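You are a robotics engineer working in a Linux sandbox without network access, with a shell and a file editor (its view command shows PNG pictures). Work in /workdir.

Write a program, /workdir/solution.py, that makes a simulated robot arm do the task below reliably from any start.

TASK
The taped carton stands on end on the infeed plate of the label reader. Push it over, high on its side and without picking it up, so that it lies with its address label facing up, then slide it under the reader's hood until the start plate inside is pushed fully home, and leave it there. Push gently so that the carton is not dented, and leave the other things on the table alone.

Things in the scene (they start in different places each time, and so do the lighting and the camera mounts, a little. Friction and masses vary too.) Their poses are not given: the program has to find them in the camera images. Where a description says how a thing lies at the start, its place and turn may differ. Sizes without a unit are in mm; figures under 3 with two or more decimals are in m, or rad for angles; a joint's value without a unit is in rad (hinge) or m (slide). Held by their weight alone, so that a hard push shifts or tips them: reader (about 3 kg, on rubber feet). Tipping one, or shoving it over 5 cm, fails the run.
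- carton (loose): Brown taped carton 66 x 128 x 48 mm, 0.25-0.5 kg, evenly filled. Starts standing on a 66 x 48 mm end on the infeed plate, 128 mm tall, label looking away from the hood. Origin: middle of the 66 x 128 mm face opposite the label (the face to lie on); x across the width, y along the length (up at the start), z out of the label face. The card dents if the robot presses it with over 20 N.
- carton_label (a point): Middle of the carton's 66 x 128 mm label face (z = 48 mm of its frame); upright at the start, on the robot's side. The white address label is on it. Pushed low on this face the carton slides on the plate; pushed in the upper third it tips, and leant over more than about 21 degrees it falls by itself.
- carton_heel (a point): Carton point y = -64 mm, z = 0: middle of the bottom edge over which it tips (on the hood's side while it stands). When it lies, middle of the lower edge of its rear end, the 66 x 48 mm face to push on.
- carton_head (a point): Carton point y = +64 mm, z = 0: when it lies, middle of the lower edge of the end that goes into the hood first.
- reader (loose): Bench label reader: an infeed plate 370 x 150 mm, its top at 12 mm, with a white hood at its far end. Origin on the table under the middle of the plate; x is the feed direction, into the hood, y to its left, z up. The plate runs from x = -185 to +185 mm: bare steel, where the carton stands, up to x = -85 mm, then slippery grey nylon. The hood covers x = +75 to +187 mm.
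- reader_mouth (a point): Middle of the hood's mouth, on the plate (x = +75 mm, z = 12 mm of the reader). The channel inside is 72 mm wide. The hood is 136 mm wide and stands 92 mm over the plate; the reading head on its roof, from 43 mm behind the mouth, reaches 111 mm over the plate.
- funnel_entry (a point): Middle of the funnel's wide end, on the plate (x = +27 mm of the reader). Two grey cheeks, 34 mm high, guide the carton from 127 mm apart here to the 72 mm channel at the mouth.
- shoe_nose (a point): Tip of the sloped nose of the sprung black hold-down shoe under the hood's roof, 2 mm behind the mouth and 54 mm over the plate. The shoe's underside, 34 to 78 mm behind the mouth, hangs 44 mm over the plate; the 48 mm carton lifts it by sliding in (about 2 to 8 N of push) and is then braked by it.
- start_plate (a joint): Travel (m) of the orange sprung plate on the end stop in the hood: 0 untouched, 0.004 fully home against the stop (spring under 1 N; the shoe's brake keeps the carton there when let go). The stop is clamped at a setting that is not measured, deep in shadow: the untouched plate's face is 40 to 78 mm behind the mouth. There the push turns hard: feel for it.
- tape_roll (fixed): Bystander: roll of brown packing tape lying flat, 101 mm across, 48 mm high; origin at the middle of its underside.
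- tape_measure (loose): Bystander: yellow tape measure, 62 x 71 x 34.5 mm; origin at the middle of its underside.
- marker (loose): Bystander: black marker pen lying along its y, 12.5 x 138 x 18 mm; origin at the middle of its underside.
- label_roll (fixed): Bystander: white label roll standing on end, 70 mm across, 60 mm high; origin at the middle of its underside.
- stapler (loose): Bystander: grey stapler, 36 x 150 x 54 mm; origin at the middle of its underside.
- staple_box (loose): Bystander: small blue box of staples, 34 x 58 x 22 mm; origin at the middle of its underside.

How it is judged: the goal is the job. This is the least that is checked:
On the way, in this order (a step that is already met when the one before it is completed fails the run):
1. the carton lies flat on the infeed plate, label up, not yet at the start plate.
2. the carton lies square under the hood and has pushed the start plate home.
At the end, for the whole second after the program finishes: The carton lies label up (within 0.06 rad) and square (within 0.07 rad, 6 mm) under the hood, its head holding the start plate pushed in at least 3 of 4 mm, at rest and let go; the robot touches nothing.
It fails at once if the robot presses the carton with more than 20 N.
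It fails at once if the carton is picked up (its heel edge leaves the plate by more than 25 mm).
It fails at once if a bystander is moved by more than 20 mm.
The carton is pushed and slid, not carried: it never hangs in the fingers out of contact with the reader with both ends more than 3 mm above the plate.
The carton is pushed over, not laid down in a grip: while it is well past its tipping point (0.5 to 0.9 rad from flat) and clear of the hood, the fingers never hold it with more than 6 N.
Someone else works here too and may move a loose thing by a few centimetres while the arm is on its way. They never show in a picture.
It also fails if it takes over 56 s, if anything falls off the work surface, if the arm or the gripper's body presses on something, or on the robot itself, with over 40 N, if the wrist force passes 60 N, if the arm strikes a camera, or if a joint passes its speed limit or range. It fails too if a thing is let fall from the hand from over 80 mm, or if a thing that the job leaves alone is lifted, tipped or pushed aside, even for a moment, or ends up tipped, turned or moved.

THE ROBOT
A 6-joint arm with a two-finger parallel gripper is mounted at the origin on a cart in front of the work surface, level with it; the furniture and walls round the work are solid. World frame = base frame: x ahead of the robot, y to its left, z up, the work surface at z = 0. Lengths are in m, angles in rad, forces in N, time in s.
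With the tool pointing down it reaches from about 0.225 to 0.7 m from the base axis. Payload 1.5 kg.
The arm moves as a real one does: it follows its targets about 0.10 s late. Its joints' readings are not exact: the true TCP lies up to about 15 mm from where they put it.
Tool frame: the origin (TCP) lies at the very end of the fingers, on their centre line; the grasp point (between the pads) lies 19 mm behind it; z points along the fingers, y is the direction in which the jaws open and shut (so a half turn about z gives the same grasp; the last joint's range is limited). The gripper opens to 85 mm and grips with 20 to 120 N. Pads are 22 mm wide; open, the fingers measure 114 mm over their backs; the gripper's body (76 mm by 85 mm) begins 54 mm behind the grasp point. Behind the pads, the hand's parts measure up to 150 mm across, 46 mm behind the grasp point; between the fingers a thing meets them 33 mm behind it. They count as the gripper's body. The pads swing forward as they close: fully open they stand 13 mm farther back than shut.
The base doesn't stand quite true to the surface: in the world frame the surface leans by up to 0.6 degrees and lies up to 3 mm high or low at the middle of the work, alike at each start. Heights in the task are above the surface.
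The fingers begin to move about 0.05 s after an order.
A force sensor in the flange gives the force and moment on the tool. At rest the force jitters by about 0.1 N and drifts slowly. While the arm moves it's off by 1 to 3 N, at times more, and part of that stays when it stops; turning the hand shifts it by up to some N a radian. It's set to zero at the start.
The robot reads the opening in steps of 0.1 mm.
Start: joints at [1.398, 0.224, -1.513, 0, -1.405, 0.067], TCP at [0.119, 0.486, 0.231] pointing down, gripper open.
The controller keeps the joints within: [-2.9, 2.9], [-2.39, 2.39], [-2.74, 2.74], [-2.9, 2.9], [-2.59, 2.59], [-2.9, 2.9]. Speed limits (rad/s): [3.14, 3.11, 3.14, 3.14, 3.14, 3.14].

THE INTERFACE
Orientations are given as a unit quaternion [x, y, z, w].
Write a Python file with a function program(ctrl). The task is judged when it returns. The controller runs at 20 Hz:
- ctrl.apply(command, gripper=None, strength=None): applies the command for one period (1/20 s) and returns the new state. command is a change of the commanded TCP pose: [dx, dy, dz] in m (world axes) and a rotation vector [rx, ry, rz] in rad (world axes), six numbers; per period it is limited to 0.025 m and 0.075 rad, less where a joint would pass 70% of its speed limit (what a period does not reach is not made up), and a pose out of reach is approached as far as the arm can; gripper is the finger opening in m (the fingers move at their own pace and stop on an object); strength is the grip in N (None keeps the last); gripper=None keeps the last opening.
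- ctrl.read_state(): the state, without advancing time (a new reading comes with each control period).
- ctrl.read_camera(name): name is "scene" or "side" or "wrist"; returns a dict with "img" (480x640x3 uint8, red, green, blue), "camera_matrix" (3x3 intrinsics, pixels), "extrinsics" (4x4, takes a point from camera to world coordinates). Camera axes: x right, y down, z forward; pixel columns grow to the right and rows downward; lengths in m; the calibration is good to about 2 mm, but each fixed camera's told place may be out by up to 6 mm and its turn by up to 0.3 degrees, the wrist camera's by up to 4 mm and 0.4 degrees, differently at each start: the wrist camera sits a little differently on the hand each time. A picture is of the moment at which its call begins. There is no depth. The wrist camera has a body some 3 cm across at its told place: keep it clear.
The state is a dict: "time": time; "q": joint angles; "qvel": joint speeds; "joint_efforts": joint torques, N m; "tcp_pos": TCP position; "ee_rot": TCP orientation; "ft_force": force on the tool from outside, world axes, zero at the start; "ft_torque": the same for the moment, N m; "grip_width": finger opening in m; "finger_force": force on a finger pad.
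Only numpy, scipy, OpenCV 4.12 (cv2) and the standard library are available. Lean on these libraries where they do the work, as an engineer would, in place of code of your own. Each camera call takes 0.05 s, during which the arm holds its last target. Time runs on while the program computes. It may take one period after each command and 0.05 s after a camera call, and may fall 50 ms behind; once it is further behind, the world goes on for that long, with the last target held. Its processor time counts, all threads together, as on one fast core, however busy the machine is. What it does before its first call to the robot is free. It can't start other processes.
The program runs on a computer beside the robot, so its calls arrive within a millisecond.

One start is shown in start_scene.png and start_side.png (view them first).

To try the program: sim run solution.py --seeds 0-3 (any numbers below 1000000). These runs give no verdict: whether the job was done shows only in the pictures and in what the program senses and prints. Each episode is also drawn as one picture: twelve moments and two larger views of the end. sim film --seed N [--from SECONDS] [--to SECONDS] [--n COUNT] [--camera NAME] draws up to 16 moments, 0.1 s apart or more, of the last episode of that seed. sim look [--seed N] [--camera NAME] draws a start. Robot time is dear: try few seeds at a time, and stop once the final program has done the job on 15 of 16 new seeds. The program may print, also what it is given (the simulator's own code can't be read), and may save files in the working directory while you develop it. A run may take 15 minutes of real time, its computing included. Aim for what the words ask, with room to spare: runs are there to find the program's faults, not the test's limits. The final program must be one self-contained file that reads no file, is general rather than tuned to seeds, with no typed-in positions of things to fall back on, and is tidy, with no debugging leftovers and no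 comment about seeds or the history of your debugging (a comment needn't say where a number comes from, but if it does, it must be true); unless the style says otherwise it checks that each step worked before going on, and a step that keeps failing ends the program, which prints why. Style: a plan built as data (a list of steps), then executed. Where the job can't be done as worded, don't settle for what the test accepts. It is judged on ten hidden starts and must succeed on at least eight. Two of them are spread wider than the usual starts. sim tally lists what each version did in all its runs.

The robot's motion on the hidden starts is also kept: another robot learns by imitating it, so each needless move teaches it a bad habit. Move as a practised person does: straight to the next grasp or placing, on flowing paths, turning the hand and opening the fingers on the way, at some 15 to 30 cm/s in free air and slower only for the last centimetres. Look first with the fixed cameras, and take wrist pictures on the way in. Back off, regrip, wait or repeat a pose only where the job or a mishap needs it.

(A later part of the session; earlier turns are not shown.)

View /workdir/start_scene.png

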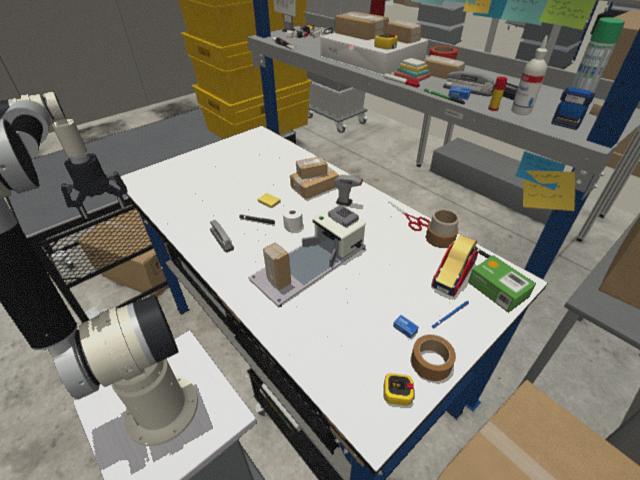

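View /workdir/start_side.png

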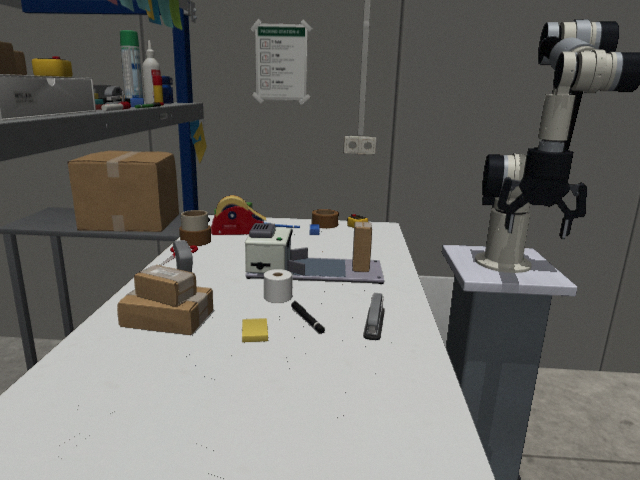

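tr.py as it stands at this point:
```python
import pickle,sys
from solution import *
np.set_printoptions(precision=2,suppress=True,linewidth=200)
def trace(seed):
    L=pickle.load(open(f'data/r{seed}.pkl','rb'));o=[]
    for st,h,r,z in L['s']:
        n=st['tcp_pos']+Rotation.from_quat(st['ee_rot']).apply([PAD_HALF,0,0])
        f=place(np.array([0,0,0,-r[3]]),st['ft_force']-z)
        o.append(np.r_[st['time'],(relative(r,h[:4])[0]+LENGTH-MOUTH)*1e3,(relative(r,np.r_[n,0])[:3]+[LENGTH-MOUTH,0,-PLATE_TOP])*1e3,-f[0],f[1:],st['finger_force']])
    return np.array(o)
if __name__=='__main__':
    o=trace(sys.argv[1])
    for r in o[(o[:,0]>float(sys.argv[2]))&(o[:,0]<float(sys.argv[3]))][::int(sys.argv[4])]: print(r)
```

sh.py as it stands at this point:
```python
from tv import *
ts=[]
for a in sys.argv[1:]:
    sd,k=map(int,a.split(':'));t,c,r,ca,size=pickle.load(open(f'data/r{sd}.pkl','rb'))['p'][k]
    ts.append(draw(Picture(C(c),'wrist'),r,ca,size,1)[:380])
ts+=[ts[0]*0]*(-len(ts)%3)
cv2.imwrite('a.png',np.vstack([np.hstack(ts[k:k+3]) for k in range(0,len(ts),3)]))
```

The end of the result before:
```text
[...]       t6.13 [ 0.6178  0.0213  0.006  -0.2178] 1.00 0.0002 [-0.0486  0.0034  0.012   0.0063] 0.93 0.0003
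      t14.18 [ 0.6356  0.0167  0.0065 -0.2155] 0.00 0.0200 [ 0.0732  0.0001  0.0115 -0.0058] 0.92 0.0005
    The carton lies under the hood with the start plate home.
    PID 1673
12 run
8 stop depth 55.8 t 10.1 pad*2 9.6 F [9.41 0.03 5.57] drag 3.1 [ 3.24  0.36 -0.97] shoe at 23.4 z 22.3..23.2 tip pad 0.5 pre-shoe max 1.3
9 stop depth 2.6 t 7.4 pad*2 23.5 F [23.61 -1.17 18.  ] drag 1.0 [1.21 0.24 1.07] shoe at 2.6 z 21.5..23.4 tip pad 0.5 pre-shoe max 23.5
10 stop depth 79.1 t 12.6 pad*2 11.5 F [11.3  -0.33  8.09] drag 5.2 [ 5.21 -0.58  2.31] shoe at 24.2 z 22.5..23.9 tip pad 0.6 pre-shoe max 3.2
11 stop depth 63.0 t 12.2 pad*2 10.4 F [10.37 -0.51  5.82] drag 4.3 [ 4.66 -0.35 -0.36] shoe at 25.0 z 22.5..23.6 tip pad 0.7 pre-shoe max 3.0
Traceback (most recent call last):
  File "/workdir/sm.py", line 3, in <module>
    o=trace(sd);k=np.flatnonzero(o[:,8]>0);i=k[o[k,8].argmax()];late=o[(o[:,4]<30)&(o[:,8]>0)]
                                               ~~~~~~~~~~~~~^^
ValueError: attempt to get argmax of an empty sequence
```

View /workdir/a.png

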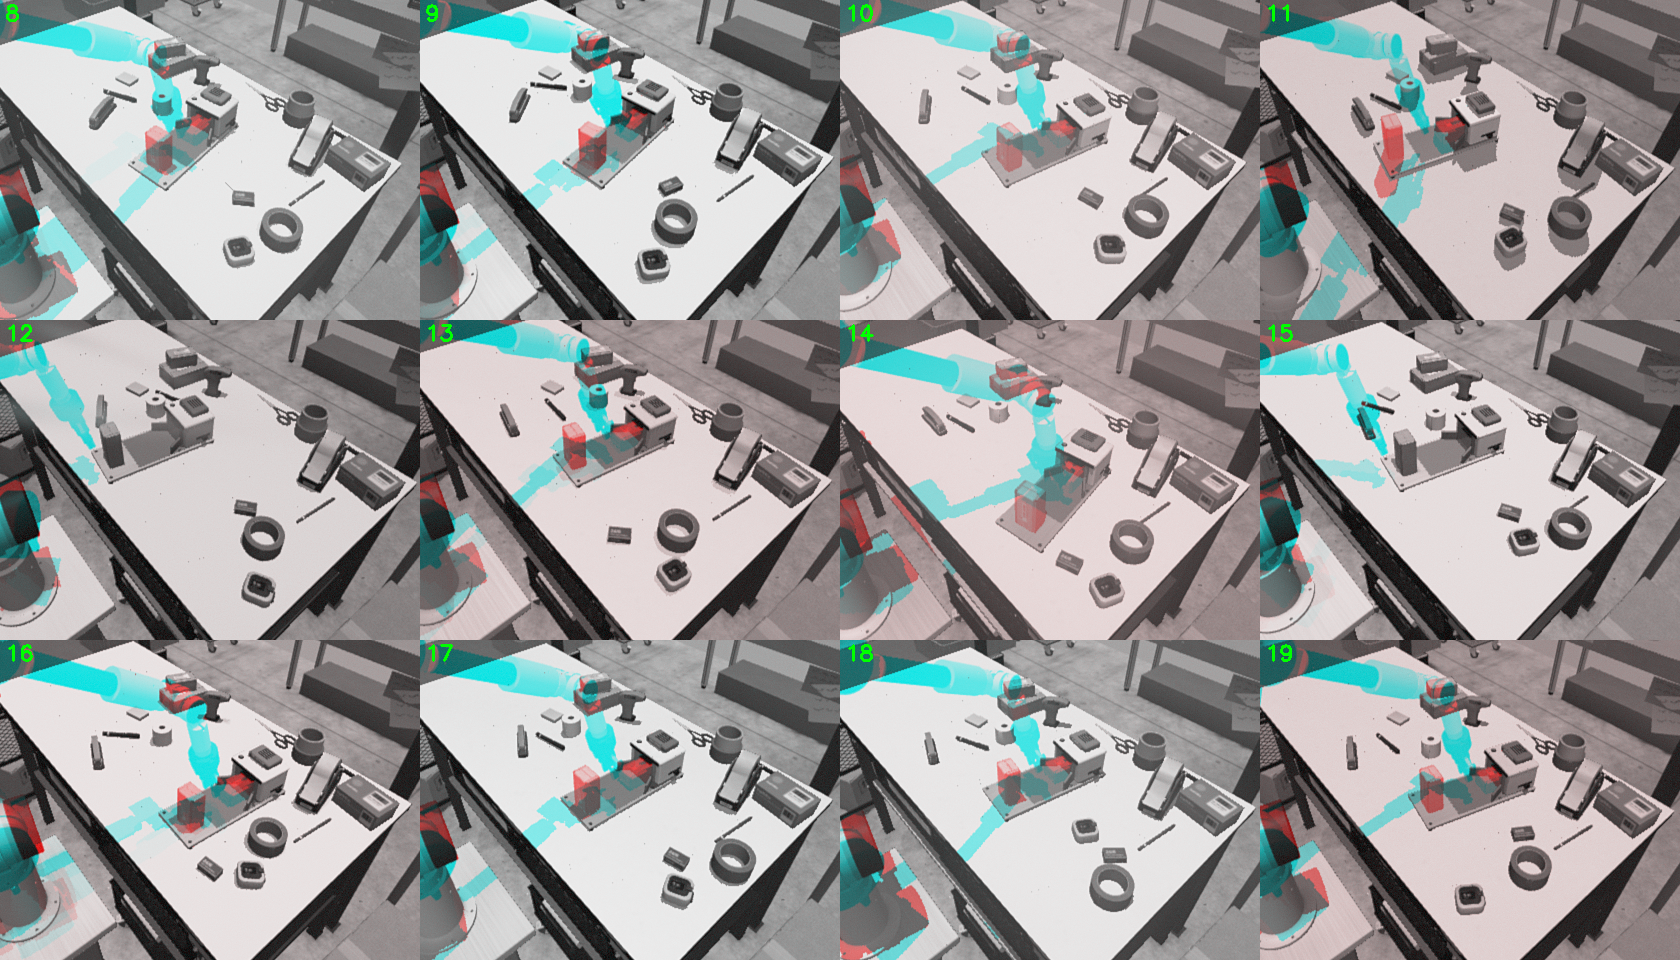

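```bash
cd /workdir; python3 tr.py 9 6 7.8 1; python3 sh.py 12:2 12:3 12:4 15:1 15:2 15:3 15:4 11:4 11:5 8:4 9:8 9:9
```

View /workdir/a.png

```bash
cd /workdir; sim film --seed 9 --from 6.5 --to 7.6 --n 12 --camera wrist
```

```text
[  6.03 -66.2  -74.35   5.56  26.96   3.58  -2.1   -0.51   0.  ]
[  6.13 -63.39 -70.08   5.39  21.41   3.5   -2.12  -0.91   0.  ]
[  6.18 -61.1  -67.64   5.35  20.94   4.06  -2.09  -1.01   0.  ]
[  6.23 -58.6  -64.84   5.3   21.08   0.06  -0.63   0.13   0.  ]
[  6.28 -56.1  -61.64   5.26  21.6    0.28  -0.17   0.07   0.  ]
[  6.33 -53.59 -58.22   5.38  22.2    0.41  -0.21  -0.01   0.  ]
[  6.38 -51.09 -54.86   5.8   22.68   0.33  -0.28  -0.32   0.  ]
[  6.43 -48.6  -51.65   6.34  22.97  -0.14  -0.05  -0.03   0.  ]
[  6.48 -46.08 -48.78   6.9   23.08  -0.78  -0.59   0.39   0.06]
[  6.53 -43.5  -46.9    7.44  22.85   1.32   0.16   1.37   0.68]
[  6.58 -40.87 -44.72   7.89  22.69   1.58   0.16   1.09   0.63]
[  6.63 -38.17 -42.25   8.03  22.66   1.2    0.73   1.52   0.6 ]
[  6.68 -35.42 -39.66   7.84  22.67   1.35   0.21   0.91   0.55]
[  6.73 -32.62 -37.     7.51  22.67   1.56  -0.07   1.1    0.51]
[  6.78 -29.75 -34.29   7.06  22.67   1.15  -0.04   0.83   0.5 ]
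[  6.83 -26.83 -31.51   6.5   22.66   1.21   0.24   1.07   0.48]
[  6.88 -23.85 -28.68   5.88  22.65   1.25   0.01   1.08   0.47]
[  6.93 -20.82 -25.79   5.26  22.62   1.    -0.13   1.48   0.48]
[  6.98 -17.73 -22.83   4.63  22.61   1.59   0.54   1.64   0.48]
[  7.03 -14.58 -19.79   4.01  22.61   1.4   -0.18   0.71   0.47]
[  7.08 -11.38 -16.7    3.42  22.61   0.79  -0.28   0.31   0.46]
[  7.13  -8.12 -13.56   2.87  22.61   1.31   0.28   0.52   0.48]
[  7.18  -4.81 -10.34   2.37  22.62   1.04  -0.43   1.49   0.47]
[ 7.23 -1.44 -7.07  1.95 22.62  1.41  0.2   0.65  0.47]
[ 7.28  1.99 -3.77  1.59 22.61  1.53 -0.34  0.76  0.49]
[ 7.33  5.47 -0.38  1.34 22.61  1.44 -0.63  1.4   0.5 ]
[ 7.38  8.87  1.94  1.1  22.25 15.95 -1.66 14.27  8.14]
[ 7.43  8.47  2.55  0.93 21.61 23.61 -1.17 18.   11.77]
[ 7.48  7.32  5.2   0.94 21.51  0.95 -0.59  0.11  0.28]
[ 7.53  5.54  6.64  0.95 21.61  0.7   0.06 -0.31  0.21]
[ 7.58  3.2   7.09  0.94 21.75  0.64 -0.11  0.03  0.29]
[ 7.63  0.42  6.77  0.94 21.55 -0.23  0.11  0.06  0.  ]
[ 7.68 -2.73  4.35  0.95 21.2  -0.06 -0.01  0.29  0.  ]
[ 7.73 -6.13  0.63  0.96 21.26 -0.37 -0.39  0.23  0.  ]
[ 7.78 -9.62 -3.26  0.97 22.13  0.41 -0.04 -0.37  0.  ]
```

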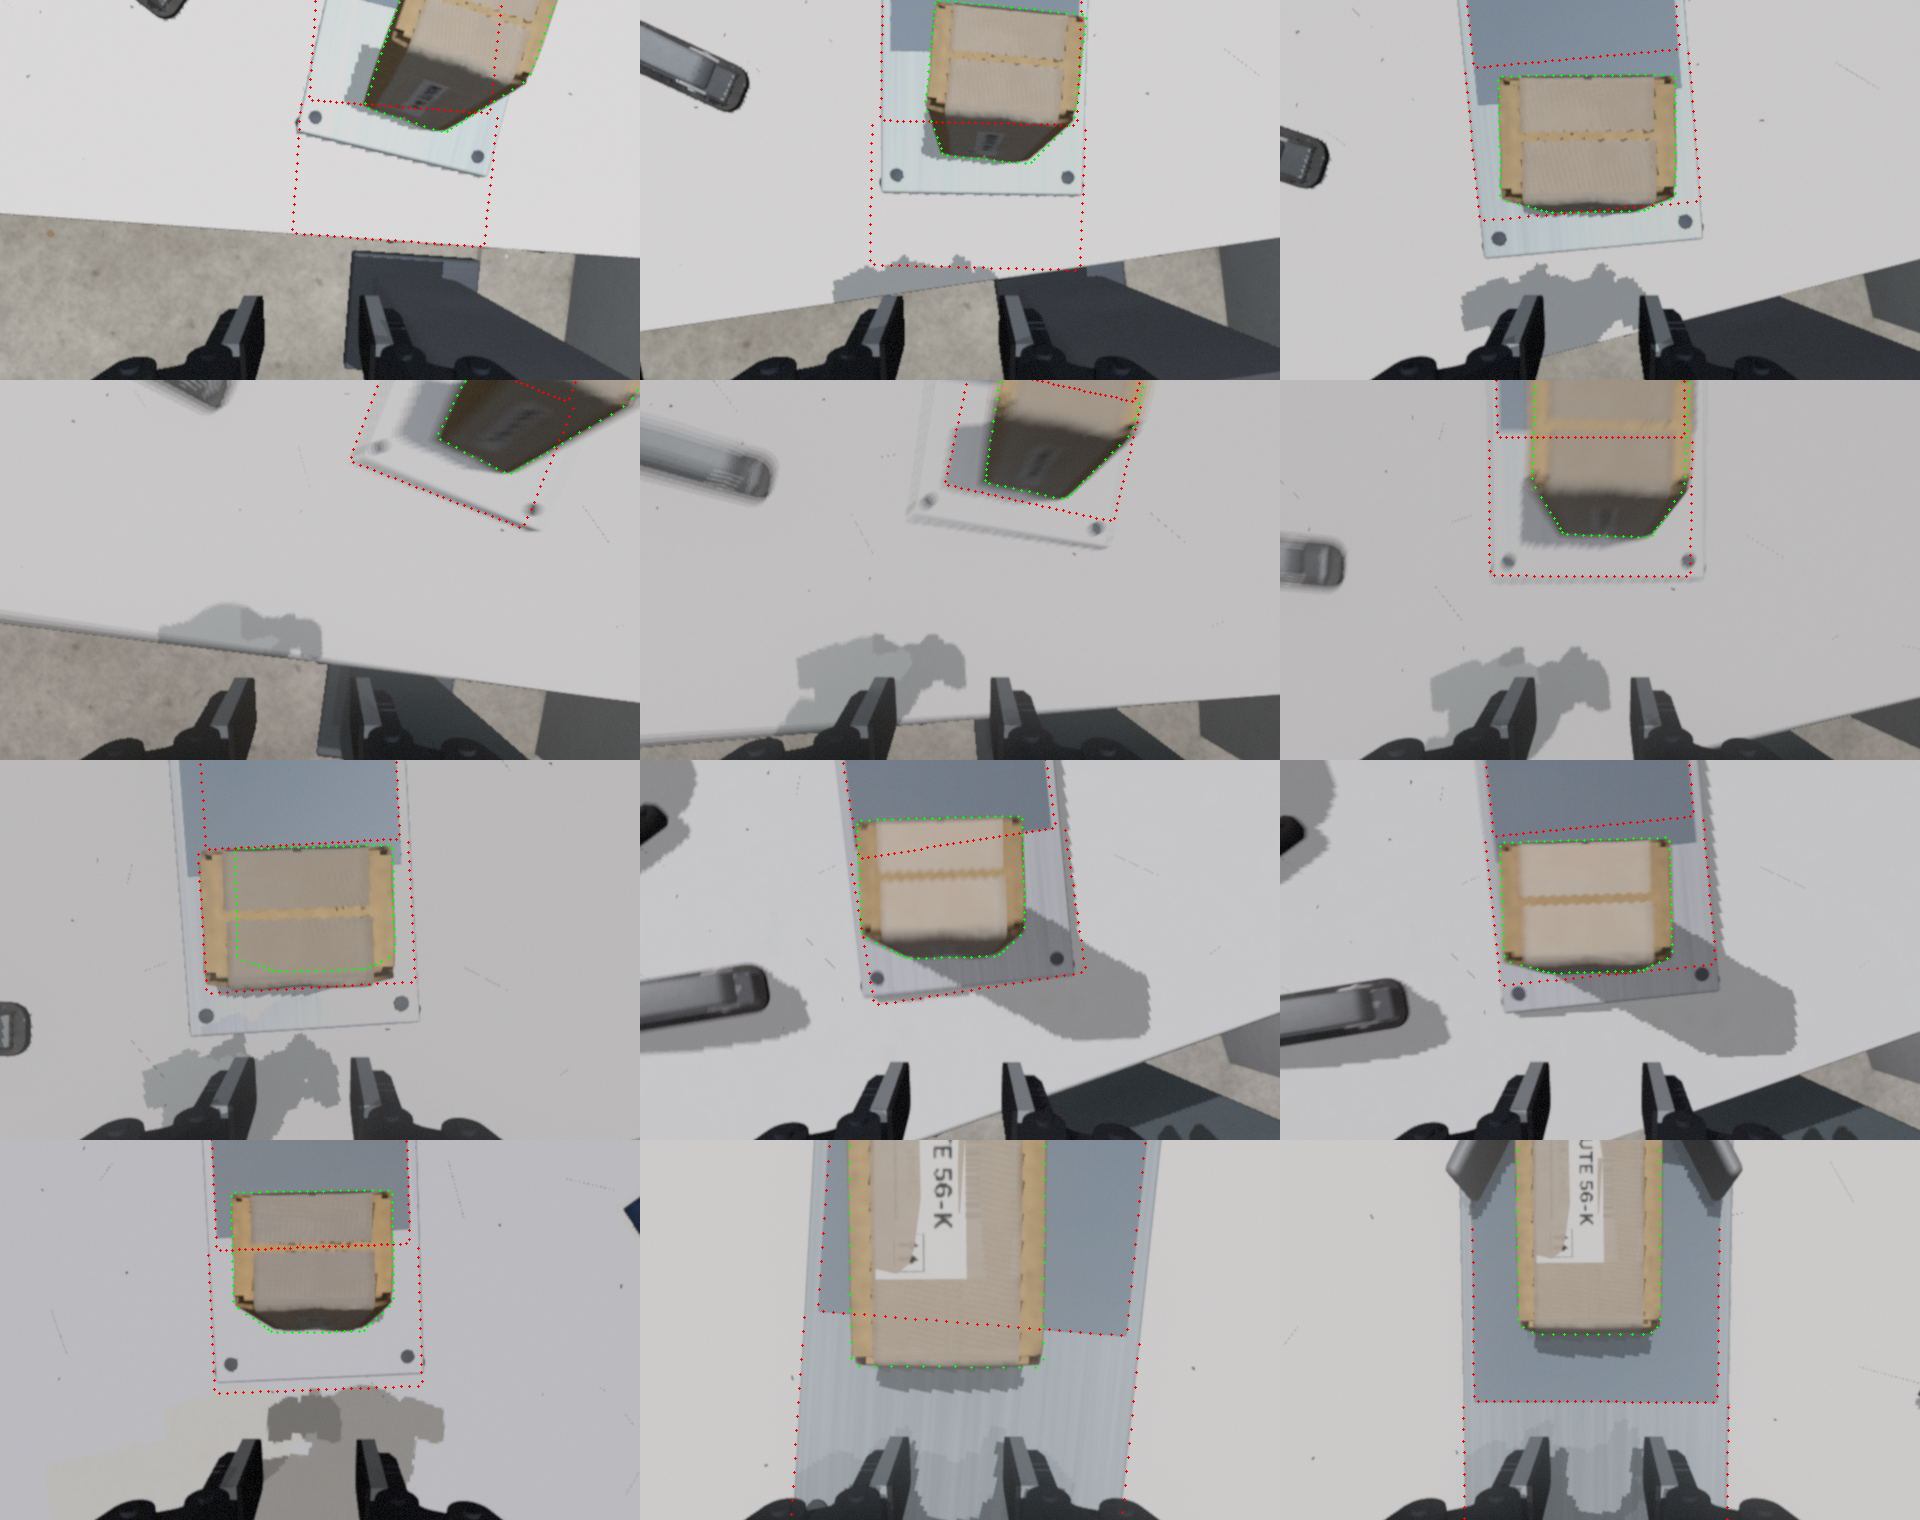

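```text
picture: /workdir/pics/part_0_9.png
```

View /workdir/pics/part_0_9.png

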